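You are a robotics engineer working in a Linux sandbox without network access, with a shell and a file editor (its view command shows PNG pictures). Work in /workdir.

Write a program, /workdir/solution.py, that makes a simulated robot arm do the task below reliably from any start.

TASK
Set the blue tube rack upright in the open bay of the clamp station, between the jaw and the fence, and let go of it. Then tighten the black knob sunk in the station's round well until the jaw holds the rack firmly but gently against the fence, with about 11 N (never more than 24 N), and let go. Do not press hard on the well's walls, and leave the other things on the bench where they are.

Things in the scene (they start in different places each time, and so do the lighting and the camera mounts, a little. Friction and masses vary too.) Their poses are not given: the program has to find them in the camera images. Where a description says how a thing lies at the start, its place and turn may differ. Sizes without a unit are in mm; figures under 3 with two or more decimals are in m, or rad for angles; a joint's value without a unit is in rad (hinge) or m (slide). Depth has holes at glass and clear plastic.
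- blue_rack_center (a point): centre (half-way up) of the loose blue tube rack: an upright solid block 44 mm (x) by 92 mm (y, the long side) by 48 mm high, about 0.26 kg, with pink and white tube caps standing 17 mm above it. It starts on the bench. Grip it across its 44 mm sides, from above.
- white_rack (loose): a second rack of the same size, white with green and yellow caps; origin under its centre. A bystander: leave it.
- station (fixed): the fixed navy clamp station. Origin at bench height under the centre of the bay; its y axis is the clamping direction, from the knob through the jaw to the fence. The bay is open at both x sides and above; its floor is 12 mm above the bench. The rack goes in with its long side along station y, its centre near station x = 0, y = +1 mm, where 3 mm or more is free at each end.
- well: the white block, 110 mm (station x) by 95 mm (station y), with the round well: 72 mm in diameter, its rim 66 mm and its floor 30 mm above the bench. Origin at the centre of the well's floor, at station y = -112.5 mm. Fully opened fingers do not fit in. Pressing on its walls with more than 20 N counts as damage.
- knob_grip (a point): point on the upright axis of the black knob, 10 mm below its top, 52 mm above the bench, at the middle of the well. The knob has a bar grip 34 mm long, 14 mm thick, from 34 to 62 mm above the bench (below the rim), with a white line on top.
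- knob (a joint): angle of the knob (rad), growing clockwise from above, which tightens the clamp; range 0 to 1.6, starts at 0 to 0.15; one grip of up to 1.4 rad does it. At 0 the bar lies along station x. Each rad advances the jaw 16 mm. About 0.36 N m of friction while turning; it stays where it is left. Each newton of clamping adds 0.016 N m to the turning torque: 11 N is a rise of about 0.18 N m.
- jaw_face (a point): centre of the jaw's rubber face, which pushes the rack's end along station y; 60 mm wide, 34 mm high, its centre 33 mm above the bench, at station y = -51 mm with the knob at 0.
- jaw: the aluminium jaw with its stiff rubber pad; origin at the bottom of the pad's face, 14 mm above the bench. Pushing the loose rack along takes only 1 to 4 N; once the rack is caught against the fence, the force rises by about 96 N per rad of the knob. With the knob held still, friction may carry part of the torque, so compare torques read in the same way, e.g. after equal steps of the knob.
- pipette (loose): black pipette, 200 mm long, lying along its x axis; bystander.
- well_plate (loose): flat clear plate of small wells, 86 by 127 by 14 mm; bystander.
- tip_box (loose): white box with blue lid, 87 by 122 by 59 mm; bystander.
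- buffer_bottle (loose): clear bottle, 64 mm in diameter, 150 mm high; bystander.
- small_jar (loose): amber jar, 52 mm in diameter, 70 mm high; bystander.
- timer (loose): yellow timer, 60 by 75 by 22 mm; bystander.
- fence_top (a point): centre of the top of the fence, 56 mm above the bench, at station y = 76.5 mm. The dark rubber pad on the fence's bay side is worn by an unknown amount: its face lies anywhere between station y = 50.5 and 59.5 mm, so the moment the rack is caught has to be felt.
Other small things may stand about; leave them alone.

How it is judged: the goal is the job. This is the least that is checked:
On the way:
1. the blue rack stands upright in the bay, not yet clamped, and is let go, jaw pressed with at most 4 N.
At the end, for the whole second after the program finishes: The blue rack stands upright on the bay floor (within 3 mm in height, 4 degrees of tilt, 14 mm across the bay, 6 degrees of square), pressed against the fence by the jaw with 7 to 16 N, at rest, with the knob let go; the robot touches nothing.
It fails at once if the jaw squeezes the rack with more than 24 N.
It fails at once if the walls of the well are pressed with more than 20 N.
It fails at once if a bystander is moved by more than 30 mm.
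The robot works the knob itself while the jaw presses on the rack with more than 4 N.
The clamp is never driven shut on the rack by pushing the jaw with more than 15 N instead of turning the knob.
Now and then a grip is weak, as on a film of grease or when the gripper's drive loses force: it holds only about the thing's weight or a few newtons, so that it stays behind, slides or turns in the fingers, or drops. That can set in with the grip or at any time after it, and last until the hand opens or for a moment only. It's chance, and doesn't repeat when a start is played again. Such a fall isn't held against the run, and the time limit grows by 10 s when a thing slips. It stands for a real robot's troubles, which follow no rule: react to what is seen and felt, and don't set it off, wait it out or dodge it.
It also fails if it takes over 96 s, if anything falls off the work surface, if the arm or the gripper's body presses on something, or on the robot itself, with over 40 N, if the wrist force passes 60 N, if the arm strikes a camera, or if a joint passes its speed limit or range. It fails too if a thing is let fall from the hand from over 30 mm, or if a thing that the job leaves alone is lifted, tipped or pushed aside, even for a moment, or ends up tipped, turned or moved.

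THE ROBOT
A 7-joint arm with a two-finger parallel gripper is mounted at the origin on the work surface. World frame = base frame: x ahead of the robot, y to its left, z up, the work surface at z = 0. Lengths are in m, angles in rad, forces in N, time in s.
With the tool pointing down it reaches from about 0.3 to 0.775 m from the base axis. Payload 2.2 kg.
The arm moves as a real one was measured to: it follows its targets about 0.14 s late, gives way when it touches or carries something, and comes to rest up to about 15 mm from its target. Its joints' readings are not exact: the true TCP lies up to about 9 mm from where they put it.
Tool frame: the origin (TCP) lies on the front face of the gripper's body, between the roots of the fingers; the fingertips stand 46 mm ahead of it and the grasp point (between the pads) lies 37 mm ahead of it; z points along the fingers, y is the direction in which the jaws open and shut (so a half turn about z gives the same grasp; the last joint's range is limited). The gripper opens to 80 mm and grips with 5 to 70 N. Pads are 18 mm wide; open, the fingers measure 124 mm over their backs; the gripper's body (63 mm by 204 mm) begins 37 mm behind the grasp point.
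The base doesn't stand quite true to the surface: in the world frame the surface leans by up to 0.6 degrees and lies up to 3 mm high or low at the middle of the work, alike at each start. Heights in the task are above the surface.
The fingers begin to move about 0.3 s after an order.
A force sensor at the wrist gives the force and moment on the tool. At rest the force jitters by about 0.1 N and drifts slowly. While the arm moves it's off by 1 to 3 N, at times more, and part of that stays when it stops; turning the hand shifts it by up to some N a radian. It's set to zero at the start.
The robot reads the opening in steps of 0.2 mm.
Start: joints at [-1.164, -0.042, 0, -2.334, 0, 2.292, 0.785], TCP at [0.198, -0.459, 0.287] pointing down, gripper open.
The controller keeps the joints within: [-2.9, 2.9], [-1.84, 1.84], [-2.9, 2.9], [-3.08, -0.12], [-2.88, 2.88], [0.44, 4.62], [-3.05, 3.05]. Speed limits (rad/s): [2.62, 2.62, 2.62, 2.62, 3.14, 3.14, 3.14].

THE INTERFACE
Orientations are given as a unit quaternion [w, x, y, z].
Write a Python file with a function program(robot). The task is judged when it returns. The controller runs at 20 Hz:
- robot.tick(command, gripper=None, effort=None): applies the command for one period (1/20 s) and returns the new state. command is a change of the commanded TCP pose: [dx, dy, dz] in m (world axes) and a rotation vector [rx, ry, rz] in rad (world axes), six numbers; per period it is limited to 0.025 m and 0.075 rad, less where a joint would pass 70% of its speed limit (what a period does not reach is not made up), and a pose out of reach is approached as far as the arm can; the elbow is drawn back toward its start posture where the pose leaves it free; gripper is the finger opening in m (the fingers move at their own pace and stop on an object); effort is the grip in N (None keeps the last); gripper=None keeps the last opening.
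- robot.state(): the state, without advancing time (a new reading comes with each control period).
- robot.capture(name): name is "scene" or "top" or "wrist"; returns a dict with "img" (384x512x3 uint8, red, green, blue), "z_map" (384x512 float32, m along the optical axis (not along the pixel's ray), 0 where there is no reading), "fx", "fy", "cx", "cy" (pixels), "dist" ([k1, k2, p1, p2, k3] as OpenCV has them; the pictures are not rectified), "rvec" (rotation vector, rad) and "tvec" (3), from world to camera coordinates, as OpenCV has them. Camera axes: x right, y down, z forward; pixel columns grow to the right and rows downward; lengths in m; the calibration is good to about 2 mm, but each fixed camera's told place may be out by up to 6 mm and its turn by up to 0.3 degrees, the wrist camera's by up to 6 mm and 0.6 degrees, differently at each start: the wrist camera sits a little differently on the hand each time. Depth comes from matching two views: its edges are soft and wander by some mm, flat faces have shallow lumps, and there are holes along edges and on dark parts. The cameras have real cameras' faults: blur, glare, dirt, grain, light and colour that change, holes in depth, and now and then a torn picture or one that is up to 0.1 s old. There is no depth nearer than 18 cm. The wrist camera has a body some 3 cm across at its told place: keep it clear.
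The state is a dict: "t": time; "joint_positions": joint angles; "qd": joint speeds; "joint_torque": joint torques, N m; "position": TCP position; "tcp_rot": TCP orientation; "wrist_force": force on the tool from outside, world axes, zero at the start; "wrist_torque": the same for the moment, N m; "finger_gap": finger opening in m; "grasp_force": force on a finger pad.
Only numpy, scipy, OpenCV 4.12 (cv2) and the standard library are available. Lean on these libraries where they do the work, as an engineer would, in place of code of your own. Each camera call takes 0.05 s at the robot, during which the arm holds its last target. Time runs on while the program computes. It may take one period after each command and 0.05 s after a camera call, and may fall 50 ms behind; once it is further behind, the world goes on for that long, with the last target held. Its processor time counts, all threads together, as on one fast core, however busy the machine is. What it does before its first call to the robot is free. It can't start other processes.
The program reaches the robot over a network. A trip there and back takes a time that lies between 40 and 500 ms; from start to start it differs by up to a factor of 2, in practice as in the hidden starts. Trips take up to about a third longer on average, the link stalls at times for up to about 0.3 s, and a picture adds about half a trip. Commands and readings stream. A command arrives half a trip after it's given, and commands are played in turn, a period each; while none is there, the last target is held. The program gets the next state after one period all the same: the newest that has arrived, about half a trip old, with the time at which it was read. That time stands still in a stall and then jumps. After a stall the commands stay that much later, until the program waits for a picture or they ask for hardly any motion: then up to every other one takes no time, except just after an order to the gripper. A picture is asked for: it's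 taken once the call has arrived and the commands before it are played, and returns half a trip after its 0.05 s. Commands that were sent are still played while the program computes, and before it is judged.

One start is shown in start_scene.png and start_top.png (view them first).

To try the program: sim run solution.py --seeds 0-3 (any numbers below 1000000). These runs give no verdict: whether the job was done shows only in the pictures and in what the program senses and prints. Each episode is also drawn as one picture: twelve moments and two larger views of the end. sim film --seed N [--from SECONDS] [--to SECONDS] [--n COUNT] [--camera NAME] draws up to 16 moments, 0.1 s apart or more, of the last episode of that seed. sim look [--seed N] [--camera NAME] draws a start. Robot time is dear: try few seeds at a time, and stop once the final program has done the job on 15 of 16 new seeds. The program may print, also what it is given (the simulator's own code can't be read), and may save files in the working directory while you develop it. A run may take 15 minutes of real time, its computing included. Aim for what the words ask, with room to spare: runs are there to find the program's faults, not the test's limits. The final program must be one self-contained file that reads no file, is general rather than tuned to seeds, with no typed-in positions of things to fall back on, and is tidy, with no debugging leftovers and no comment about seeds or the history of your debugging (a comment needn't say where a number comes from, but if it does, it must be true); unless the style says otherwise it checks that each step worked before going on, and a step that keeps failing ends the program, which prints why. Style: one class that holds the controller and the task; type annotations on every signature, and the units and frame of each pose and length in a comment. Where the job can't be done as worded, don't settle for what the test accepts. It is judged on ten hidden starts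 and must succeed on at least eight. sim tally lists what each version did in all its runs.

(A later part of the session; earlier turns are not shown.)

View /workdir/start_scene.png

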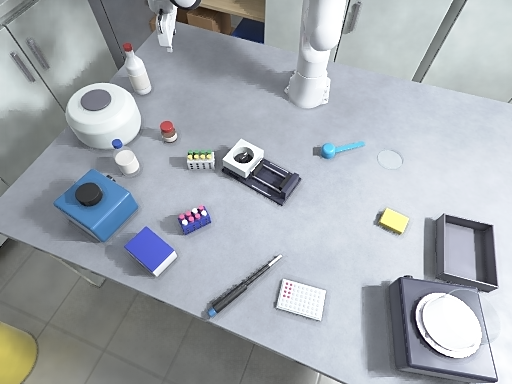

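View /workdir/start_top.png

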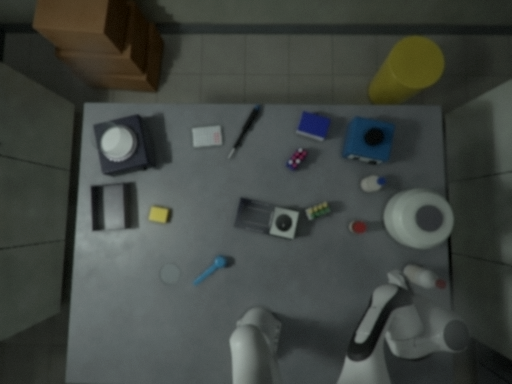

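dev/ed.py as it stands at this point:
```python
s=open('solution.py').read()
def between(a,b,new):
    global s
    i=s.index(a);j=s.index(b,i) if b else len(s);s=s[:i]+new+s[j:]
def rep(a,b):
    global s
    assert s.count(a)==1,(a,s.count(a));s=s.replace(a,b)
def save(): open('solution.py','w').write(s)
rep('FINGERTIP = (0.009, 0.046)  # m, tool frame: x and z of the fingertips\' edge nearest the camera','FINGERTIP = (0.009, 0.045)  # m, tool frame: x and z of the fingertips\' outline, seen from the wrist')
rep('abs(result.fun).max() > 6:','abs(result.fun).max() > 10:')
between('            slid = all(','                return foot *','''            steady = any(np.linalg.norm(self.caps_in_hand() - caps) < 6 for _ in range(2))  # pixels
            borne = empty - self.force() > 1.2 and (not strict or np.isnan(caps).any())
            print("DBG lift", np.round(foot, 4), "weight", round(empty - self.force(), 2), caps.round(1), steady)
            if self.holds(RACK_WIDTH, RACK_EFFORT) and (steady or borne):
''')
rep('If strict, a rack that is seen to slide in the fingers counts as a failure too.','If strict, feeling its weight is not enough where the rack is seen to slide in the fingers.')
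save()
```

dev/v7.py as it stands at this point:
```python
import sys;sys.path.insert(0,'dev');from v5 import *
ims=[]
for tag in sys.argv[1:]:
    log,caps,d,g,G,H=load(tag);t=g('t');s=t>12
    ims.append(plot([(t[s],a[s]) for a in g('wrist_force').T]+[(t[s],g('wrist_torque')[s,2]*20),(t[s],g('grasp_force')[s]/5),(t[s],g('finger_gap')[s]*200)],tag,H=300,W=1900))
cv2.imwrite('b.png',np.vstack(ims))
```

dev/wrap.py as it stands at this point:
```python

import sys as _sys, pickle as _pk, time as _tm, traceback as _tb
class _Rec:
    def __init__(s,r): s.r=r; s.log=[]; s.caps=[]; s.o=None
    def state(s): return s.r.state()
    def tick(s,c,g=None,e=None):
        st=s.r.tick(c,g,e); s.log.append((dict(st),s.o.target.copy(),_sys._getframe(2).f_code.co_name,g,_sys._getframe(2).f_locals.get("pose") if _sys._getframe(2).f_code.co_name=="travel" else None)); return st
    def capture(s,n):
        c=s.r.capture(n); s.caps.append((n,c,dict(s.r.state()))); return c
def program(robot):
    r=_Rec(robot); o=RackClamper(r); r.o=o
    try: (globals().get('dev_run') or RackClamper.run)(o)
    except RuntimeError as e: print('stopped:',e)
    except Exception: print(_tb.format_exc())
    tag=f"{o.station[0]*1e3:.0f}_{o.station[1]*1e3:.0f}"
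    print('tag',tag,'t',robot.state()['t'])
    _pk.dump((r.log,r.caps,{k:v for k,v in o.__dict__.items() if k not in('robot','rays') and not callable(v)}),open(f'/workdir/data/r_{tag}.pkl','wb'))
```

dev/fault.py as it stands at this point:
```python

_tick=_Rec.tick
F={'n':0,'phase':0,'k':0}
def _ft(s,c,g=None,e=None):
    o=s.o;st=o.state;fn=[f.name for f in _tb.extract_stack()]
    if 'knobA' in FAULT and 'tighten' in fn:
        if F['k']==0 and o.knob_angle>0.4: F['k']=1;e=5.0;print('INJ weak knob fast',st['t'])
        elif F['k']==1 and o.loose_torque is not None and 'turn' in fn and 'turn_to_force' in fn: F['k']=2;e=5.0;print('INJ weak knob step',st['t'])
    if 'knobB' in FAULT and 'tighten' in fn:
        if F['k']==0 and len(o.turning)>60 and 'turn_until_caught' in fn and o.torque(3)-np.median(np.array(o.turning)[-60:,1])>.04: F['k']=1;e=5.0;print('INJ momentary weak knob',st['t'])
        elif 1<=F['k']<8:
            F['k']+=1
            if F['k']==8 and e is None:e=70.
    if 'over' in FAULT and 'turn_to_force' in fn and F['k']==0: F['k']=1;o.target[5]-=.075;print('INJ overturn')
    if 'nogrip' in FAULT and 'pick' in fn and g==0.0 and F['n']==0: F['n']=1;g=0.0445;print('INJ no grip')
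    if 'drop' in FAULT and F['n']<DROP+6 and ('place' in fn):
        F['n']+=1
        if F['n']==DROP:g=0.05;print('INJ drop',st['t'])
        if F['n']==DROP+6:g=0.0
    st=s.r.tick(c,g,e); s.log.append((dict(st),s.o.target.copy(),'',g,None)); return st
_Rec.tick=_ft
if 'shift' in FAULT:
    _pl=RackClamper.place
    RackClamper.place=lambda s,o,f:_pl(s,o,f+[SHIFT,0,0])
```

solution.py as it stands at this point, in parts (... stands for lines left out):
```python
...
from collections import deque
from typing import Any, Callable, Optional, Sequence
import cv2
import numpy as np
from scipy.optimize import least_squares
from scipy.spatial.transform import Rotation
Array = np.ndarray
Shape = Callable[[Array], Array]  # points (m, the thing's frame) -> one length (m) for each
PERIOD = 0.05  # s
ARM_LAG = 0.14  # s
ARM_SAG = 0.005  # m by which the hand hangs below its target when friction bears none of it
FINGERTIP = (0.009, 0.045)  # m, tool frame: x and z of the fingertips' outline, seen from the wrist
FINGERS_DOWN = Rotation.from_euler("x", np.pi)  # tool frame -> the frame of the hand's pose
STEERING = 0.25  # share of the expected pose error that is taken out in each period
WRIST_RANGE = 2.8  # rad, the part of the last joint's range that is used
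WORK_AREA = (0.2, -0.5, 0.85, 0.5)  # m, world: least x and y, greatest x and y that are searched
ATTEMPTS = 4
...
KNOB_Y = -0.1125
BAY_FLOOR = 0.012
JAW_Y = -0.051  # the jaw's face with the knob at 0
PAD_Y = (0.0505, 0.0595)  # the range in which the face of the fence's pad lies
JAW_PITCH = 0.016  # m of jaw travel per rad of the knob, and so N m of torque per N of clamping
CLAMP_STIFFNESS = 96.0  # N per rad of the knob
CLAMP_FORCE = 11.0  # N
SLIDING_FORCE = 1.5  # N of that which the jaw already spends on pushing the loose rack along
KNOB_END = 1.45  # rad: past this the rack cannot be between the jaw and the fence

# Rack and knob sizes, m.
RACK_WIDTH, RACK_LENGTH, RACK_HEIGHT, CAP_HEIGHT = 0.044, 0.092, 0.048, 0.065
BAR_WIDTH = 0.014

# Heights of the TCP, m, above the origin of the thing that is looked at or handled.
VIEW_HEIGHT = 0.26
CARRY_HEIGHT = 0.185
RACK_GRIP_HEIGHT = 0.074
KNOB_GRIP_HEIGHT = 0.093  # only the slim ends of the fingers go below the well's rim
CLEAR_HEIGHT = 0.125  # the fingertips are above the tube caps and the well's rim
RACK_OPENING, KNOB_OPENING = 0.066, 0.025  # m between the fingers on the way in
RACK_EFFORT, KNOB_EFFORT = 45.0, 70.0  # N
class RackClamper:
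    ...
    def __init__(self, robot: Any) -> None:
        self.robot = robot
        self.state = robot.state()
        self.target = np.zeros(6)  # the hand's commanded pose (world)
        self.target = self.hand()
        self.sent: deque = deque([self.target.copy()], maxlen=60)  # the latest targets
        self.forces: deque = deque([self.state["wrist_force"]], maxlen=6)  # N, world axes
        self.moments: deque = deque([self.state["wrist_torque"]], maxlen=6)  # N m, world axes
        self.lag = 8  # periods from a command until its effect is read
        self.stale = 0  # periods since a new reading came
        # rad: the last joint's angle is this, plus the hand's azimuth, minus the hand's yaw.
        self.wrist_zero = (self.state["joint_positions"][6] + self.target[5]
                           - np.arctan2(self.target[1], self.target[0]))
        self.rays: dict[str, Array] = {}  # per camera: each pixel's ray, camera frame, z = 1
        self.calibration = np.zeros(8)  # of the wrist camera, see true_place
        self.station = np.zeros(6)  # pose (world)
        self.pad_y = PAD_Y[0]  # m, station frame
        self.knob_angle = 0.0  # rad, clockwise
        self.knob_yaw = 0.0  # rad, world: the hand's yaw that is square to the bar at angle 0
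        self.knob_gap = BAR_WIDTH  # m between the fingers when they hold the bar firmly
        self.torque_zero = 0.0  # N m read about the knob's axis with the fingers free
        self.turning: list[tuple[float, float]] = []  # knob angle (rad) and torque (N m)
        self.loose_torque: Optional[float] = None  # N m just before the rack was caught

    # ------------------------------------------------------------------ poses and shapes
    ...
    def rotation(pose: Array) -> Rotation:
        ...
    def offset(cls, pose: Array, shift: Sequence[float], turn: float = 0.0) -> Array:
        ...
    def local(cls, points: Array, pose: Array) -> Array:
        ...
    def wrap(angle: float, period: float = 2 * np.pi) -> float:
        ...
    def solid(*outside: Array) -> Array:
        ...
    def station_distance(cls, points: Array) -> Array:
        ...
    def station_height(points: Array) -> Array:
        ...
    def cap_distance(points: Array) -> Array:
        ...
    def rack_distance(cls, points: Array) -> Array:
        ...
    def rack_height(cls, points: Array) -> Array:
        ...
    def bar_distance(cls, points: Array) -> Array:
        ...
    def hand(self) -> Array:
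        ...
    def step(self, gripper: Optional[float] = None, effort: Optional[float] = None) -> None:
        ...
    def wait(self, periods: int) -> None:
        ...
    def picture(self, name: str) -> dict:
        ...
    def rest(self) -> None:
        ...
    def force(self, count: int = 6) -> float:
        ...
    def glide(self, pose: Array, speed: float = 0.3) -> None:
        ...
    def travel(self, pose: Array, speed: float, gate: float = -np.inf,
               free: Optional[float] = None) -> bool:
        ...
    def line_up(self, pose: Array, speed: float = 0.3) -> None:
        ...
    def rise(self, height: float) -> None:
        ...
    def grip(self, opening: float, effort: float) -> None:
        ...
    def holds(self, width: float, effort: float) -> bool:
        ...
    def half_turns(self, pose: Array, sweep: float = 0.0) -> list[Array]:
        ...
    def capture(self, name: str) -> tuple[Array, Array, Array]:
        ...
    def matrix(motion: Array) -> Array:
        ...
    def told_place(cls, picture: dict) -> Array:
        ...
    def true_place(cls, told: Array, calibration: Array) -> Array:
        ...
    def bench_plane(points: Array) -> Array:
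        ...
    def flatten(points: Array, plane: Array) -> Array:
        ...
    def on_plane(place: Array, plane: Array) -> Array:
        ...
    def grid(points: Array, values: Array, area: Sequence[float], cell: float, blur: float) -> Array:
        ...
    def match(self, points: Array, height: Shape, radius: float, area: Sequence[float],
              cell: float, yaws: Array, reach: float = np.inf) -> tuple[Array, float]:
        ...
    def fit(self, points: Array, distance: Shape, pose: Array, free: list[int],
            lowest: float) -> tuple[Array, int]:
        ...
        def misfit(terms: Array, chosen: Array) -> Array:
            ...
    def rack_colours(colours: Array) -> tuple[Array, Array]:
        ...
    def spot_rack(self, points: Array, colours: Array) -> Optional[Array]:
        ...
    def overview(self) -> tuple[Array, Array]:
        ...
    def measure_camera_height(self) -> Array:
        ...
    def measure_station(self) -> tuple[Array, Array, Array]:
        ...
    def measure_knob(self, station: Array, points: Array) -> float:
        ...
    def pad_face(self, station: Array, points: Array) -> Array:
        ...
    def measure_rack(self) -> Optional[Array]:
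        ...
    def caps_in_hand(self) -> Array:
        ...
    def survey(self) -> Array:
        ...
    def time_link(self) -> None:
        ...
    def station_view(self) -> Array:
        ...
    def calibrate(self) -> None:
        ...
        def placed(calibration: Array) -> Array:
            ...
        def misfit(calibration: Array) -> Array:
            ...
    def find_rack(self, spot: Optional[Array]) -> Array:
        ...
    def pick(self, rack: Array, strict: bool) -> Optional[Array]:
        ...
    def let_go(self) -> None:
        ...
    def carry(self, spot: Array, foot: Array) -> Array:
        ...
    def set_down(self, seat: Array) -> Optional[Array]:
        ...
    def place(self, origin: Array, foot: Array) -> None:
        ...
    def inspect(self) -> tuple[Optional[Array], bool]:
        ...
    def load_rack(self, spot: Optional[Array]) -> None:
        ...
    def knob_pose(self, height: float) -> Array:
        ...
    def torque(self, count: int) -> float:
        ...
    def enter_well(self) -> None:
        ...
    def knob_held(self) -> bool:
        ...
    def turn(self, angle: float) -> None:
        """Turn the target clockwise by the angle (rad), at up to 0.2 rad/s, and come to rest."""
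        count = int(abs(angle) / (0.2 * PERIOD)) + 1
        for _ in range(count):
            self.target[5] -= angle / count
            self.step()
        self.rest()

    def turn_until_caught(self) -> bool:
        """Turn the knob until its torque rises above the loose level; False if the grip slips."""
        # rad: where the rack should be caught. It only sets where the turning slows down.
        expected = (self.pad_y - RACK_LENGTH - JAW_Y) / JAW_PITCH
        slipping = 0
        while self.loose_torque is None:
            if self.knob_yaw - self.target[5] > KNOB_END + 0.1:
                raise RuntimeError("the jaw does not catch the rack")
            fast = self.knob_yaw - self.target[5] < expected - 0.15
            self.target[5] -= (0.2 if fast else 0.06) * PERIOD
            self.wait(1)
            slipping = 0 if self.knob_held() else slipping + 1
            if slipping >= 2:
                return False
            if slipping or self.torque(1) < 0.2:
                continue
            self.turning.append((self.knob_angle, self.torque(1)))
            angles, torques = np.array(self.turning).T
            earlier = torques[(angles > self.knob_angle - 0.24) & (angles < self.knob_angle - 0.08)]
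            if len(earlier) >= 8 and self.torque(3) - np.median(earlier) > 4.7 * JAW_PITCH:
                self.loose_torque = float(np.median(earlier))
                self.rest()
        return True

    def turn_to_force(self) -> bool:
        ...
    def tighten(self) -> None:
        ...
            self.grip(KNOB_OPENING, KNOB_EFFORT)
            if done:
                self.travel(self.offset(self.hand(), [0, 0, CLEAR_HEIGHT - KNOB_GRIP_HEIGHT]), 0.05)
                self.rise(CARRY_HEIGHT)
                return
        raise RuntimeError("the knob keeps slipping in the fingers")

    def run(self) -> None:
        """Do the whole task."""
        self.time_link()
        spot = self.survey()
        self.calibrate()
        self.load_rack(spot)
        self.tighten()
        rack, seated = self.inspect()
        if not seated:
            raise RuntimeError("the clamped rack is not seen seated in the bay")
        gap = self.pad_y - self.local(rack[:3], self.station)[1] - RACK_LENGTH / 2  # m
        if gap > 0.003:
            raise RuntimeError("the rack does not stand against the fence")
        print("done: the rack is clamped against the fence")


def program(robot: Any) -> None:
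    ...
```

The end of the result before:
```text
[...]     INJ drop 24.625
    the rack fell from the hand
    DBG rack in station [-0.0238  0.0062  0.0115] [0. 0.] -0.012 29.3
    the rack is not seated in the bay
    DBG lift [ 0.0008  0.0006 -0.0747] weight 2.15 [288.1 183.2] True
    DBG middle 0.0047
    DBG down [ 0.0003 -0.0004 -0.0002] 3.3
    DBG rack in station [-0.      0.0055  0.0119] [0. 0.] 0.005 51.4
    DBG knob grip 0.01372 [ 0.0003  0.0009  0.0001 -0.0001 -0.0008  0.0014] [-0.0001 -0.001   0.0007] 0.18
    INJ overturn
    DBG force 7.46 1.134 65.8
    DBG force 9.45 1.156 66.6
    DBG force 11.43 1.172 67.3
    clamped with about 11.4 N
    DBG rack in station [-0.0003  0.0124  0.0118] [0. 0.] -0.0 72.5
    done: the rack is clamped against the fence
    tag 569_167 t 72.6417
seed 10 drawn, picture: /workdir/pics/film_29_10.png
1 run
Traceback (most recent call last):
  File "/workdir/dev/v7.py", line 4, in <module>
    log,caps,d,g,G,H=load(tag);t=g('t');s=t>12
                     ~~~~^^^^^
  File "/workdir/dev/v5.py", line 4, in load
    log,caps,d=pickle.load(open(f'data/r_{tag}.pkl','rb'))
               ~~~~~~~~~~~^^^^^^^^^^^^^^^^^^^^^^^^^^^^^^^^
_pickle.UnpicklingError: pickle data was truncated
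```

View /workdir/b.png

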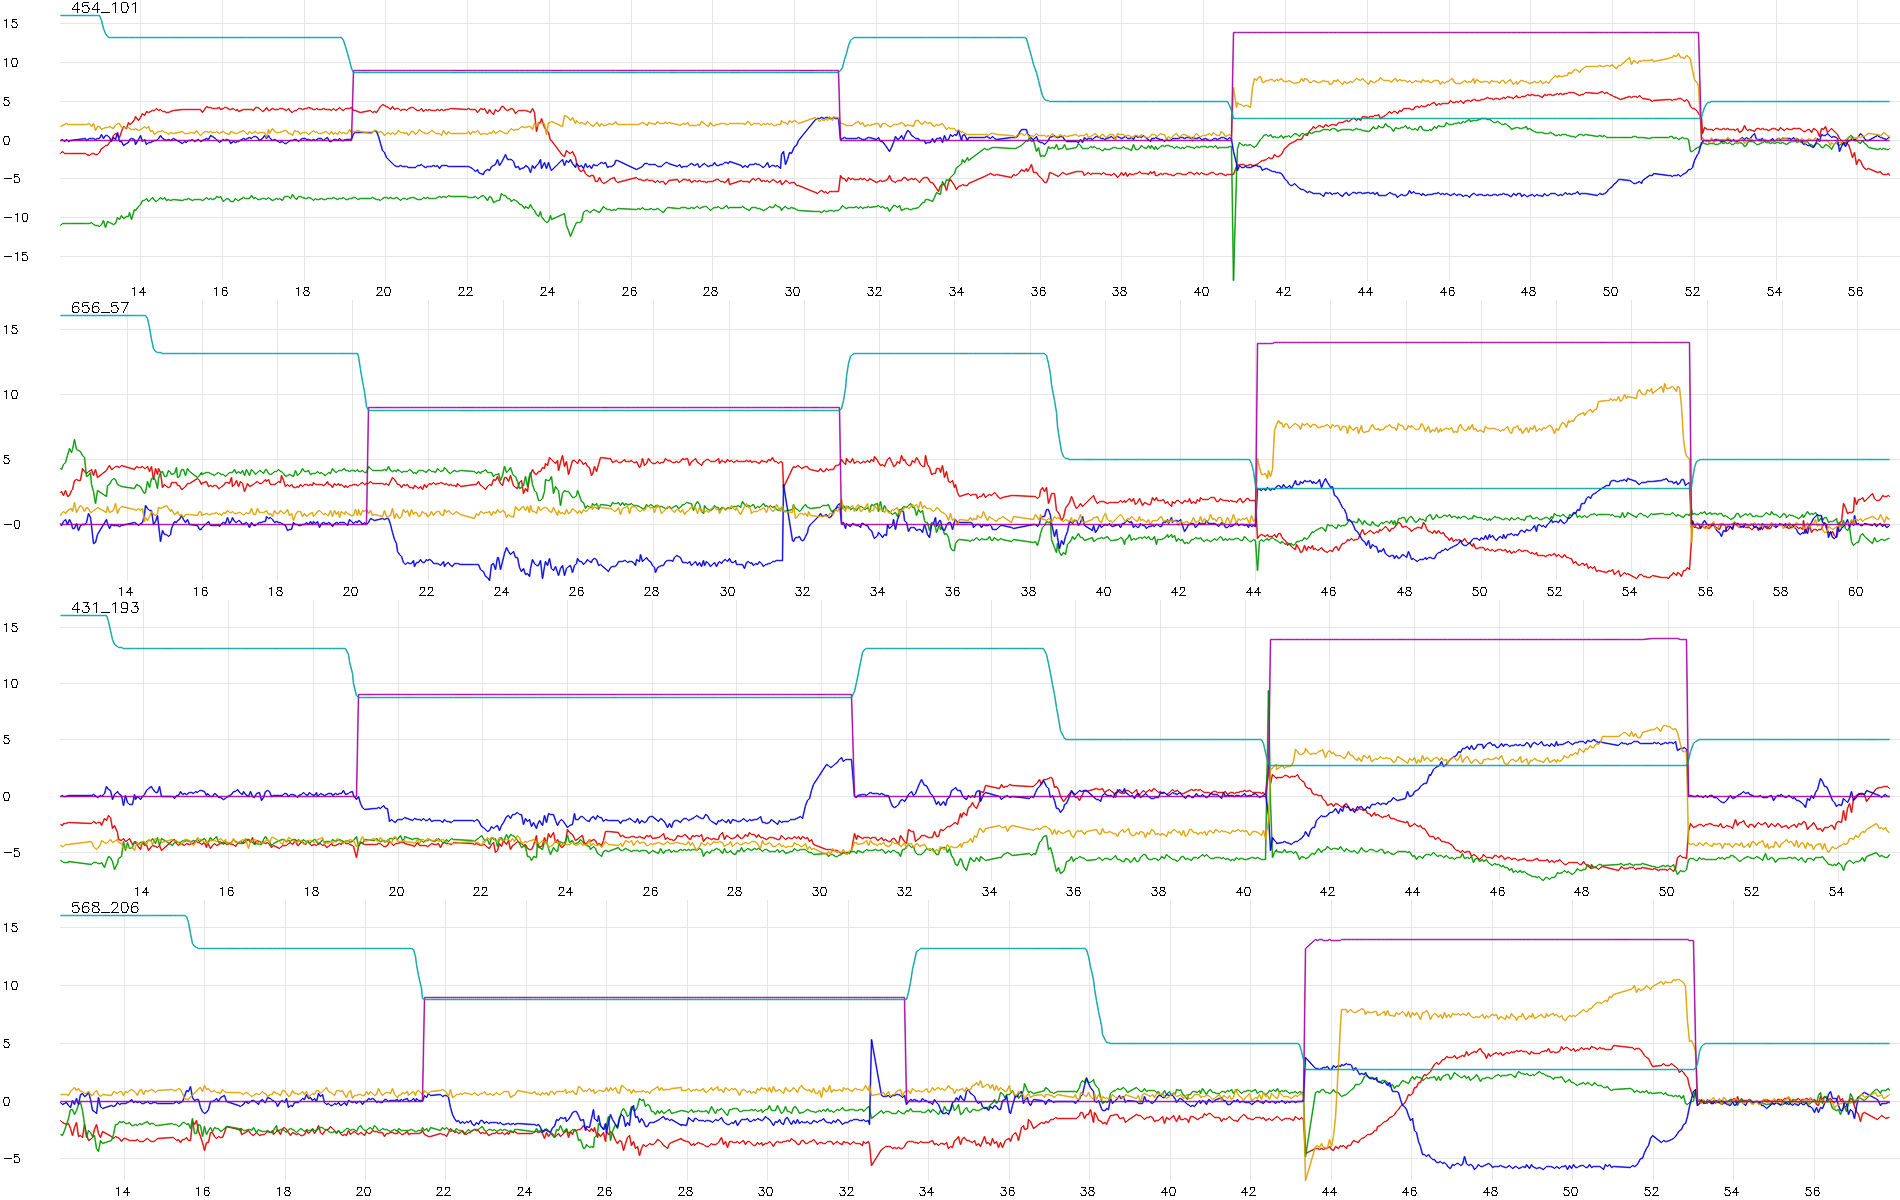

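```bash
cd /workdir; cat dev/e.py - > dev/ed.py <<'EOF'
between('    def turn_until_caught','    def run(self)','''    def loose_level(self) -> float:
        """The turning torque (N m) a little way back, before any rise now begun; NaN if unknown."""
        earlier = np.array([pair for pair in self.turning if pair[0] < self.knob_angle - 0.08])
        if len(earlier) < 8:
            return np.nan
        angles, torques = earlier.T
        return float(np.median(torques[angles > angles.max() - 0.16]))

    def turn_until_caught(self) -> bool:
        """Turn the knob until its torque rises above the loose level; False if the grip slips."""
        # rad: where the rack should be caught. It only sets where the turning slows down.
        expected = (self.pad_y - RACK_LENGTH - JAW_Y) / JAW_PITCH
        wound_up = self.knob_angle + 0.02  # rad: before this the torque is still building up
        slipping = 0
        while self.loose_torque is None:
            ordered = self.knob_yaw - self.target[5]  # rad
            if ordered > KNOB_END + 0.1:
                raise RuntimeError("the jaw does not catch the rack")
            self.target[5] -= (0.2 if ordered < expected - 0.15 else 0.06) * PERIOD
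            self.wait(1)
            slipping = 0 if self.knob_held() else slipping + 1
            if slipping >= 2:
                return False
            if not slipping and self.knob_angle > wound_up:
                self.turning.append((self.knob_angle, self.torque(1)))
            level = self.loose_level()
            if self.torque(3) - level > CAUGHT_FORCE * JAW_PITCH:
                self.loose_torque = level
                self.rest()
        return True

    def turn_to_force(self) -> bool:
        """Turn the knob until the clamp has its force, by small steps at the end.

        Gives False if the grip slips.
        """
        for _ in range(40):
            if self.loose_torque is None:
                if not self.turn_until_caught():
                    return False
                self.caught_angle = self.knob_angle
            self.wait(4)
            if not self.knob_held():
                return False
            force = SLIDING_FORCE + (self.torque(6) - self.loose_torque) / JAW_PITCH  # N
            print("DBG force", round(force, 2), round(self.knob_angle, 3), round(self.state["t"], 1))
            if force > CLAMP_FORCE + 3.5:
                self.turn(-0.16)
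            elif force > CLAMP_FORCE - 0.6:
                print(f"clamped with about {force:.1f} N")
                return True
            elif self.knob_angle > self.caught_angle + 0.09:
                print("the torque stopped rising: the rack was not caught yet")
                self.loose_torque = None
            else:
                self.turning.append((self.knob_angle, self.torque(6)))
                self.turn(min((CLAMP_FORCE - force) / CLAMP_STIFFNESS, 0.022))
        raise RuntimeError("the clamping force does not come right")

    def tighten(self) -> None:
        """Grip the knob, tighten the clamp, gripping afresh if the knob slips, and let go."""
        self.enter_well()
        for _ in range(ATTEMPTS):
            self.grip(0.0, KNOB_EFFORT)
            print("DBG knob grip", self.state["finger_gap"], np.round(self.local(self.hand()[:3], self.knob_pose(KNOB_GRIP_HEIGHT)), 4), round(self.torque(3), 2))
            if self.knob_held() and self.turn_to_force():
                break
            print("the grip on the knob does not hold")
            self.turn(self.knob_angle - (self.knob_yaw - self.target[5]))
            self.grip(KNOB_OPENING, KNOB_EFFORT)
        else:
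            raise RuntimeError("the knob keeps slipping in the fingers")
        self.grip(KNOB_OPENING, KNOB_EFFORT)
        self.travel(self.offset(self.hand(), [0, 0, CLEAR_HEIGHT - KNOB_GRIP_HEIGHT]), 0.05)
        self.rise(CARRY_HEIGHT)

''')
rep('''                self.turning.append((self.knob_angle, self.torque(6)))
''','')
rep('''KNOB_END =''','''CAUGHT_FORCE = 4.7  # N: a rise beyond what pushing the loose rack along can take
KNOB_END =''')
rep('''# N m just before the rack was caught
''','''# N m just before the rack was caught
        self.caught_angle = 0.0  # rad, the knob's angle when that was felt
''')
save()
EOF
python3 dev/ed.py
python3 - <<'E'
s=open('dev/wrap.py').read()
s=s.replace("c=s.r.capture(n); s.caps.append((n,c,dict(s.r.state()))); return c","c=s.r.capture(n)\n        if _sys._getframe(2).f_code.co_name not in('rest','time_link'): s.caps.append((n,c,dict(s.r.state())))\n        return c")
open('dev/wrap.py','w').write(s)
s=open('dev/fault.py').read()
s=s.replace("'turn_to_force' in fn and F['k']==0: F['k']=1;o.target[5]-=.075;","o.loose_torque is not None and F['k']==0: F['k']=1;o.target[5]-=.07;c=np.array(c);c[5]-=.07;")
open('dev/fault.py','w').write(s)
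E
mk(){ (cat solution.py dev/wrap.py; echo "$1"; cat dev/fault.py) > dev/f.py; sim run dev/f.py --seeds $2; }
(mk "FAULT='knobA'" 8;  mk "FAULT='over drop';DROP=34" 11) | tee out.txt;python3 dev/v7.py $(grep -oP 'tag \K\S+' out.txt)
```

View /workdir/b.png

```text
seed 8: ran (83.71 s, 1.4 s of it while the program computed)
  peaks (forces smoothed over 0.04 s; joint_speed as a share of its limit): {'wrist_N': 7.92, 'joint_speed': 0.5}
  printed:
    DBG tips [0.0431 0.0426]
    DBG cal 0.74 [ 1.5 -0.5  2.5  1.7 -4.2 -1.7  5.8  1.7] angles [0.031 0.095 0.053] pad 0.0579 796 lag 9 z -2.7
    DBG lift [ 0.0004  0.0001 -0.0743] weight 1.32 [290.  182.6] False
    the grip on the rack does not hold
    DBG lift [ 0.0001 -0.0004 -0.0747] weight 2.93 [289.5 182.7] True
    DBG middle 0.0039
    DBG down [-0.0002 -0.0005 -0.0001] 2.3
    DBG rack in station [0.0007 0.0025 0.0113] [0. 0.] 0.001 52.0
    DBG knob grip 0.01372 [-0.0001 -0.0009 -0.0006] 0.24
    INJ weak knob fast 60.4917
    the grip on the knob does not hold
    DBG knob grip 0.01372 [ 0.0001 -0.0007 -0.0005] 0.19
    DBG force 7.65 1.154 70.9
    INJ weak knob step 70.9167
    the grip on the knob does not hold
    DBG knob grip 0.01372 [-0.0005 -0.0002 -0.0005] 0.35
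    DBG force 1.15 1.171 74.2
    DBG force 1.73 1.171 75.0
    DBG force 8.88 1.181 75.8
    DBG force 11.31 1.201 76.6
    clamped with about 11.3 N
    DBG rack in station [0.0009 0.0117 0.0113] [0. 0.] 0.0 82.2
    done: the rack is clamped against the fence
    tag 478_200 t 82.3
seed 8 drawn, picture: /workdir/pics/film_30_8.png
1 run
seed 11: ran (32.81 s, 1.28 s of it while the program computed)
  peaks (forces smoothed over 0.04 s; joint_speed as a share of its limit): {'wrist_N': 2.96, 'joint_speed': 0.46}
  printed:
    DBG tips [0.0465 0.0465]
    DBG cal 1.22 [-1.4 -2.7 -2.4  2.  -7.3 -2.   7.7  9.2] angles [0.035 0.001 0.056] pad 0.0518 554 lag 8 z -3.3
    DBG lift [-0.0006 -0.0006 -0.0746] weight 2.25 [294.4 198.9] True
    DBG middle 0.0007
    INJ drop 23.9583
    the rack fell from the hand
    the rack is not seated in the bay
    stopped: the blue rack is not to be seen standing on its foot
    tag 490_210 t 31.425
seed 11 drawn, picture: /workdir/pics/film_31_11.png
1 run
```

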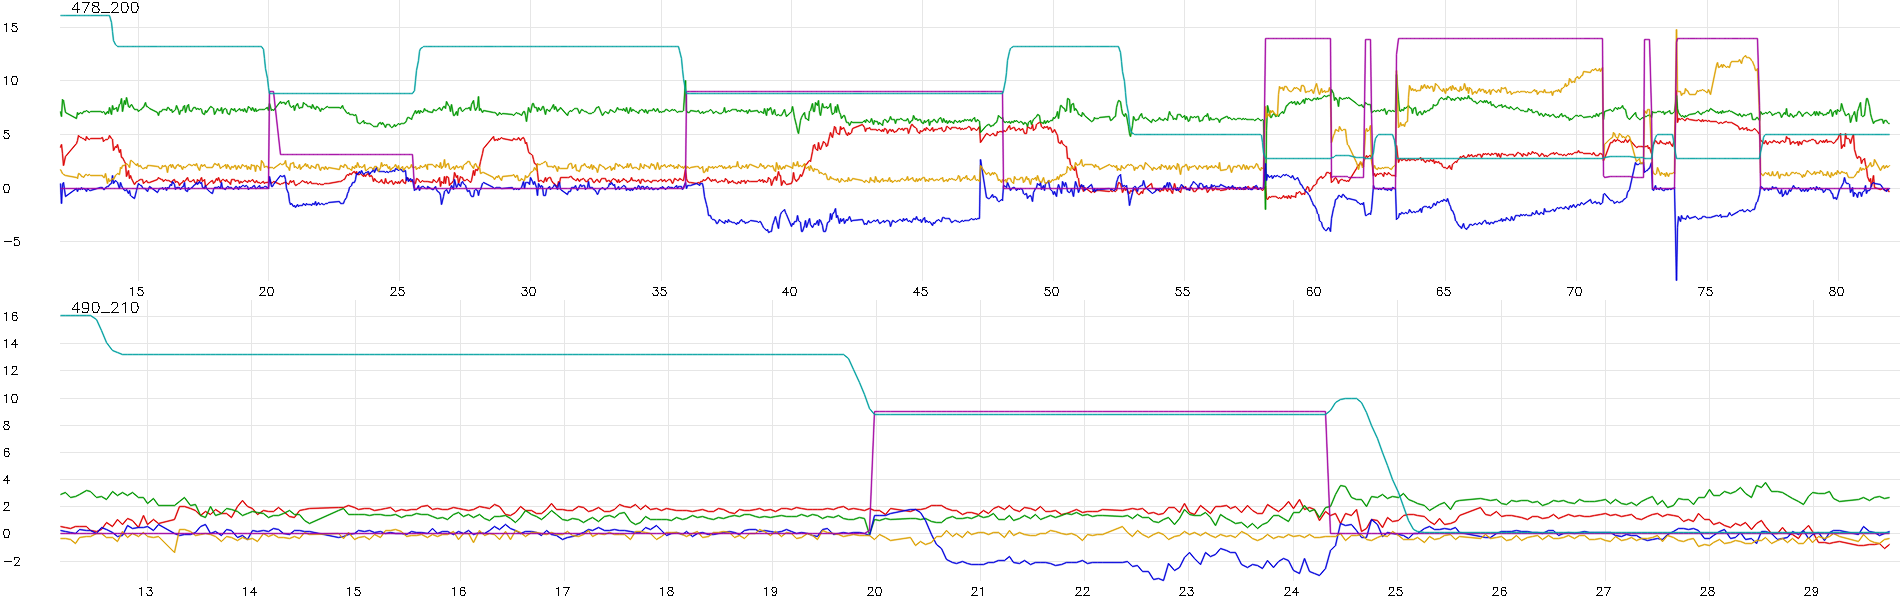

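View /workdir/pics/film_31_11.png

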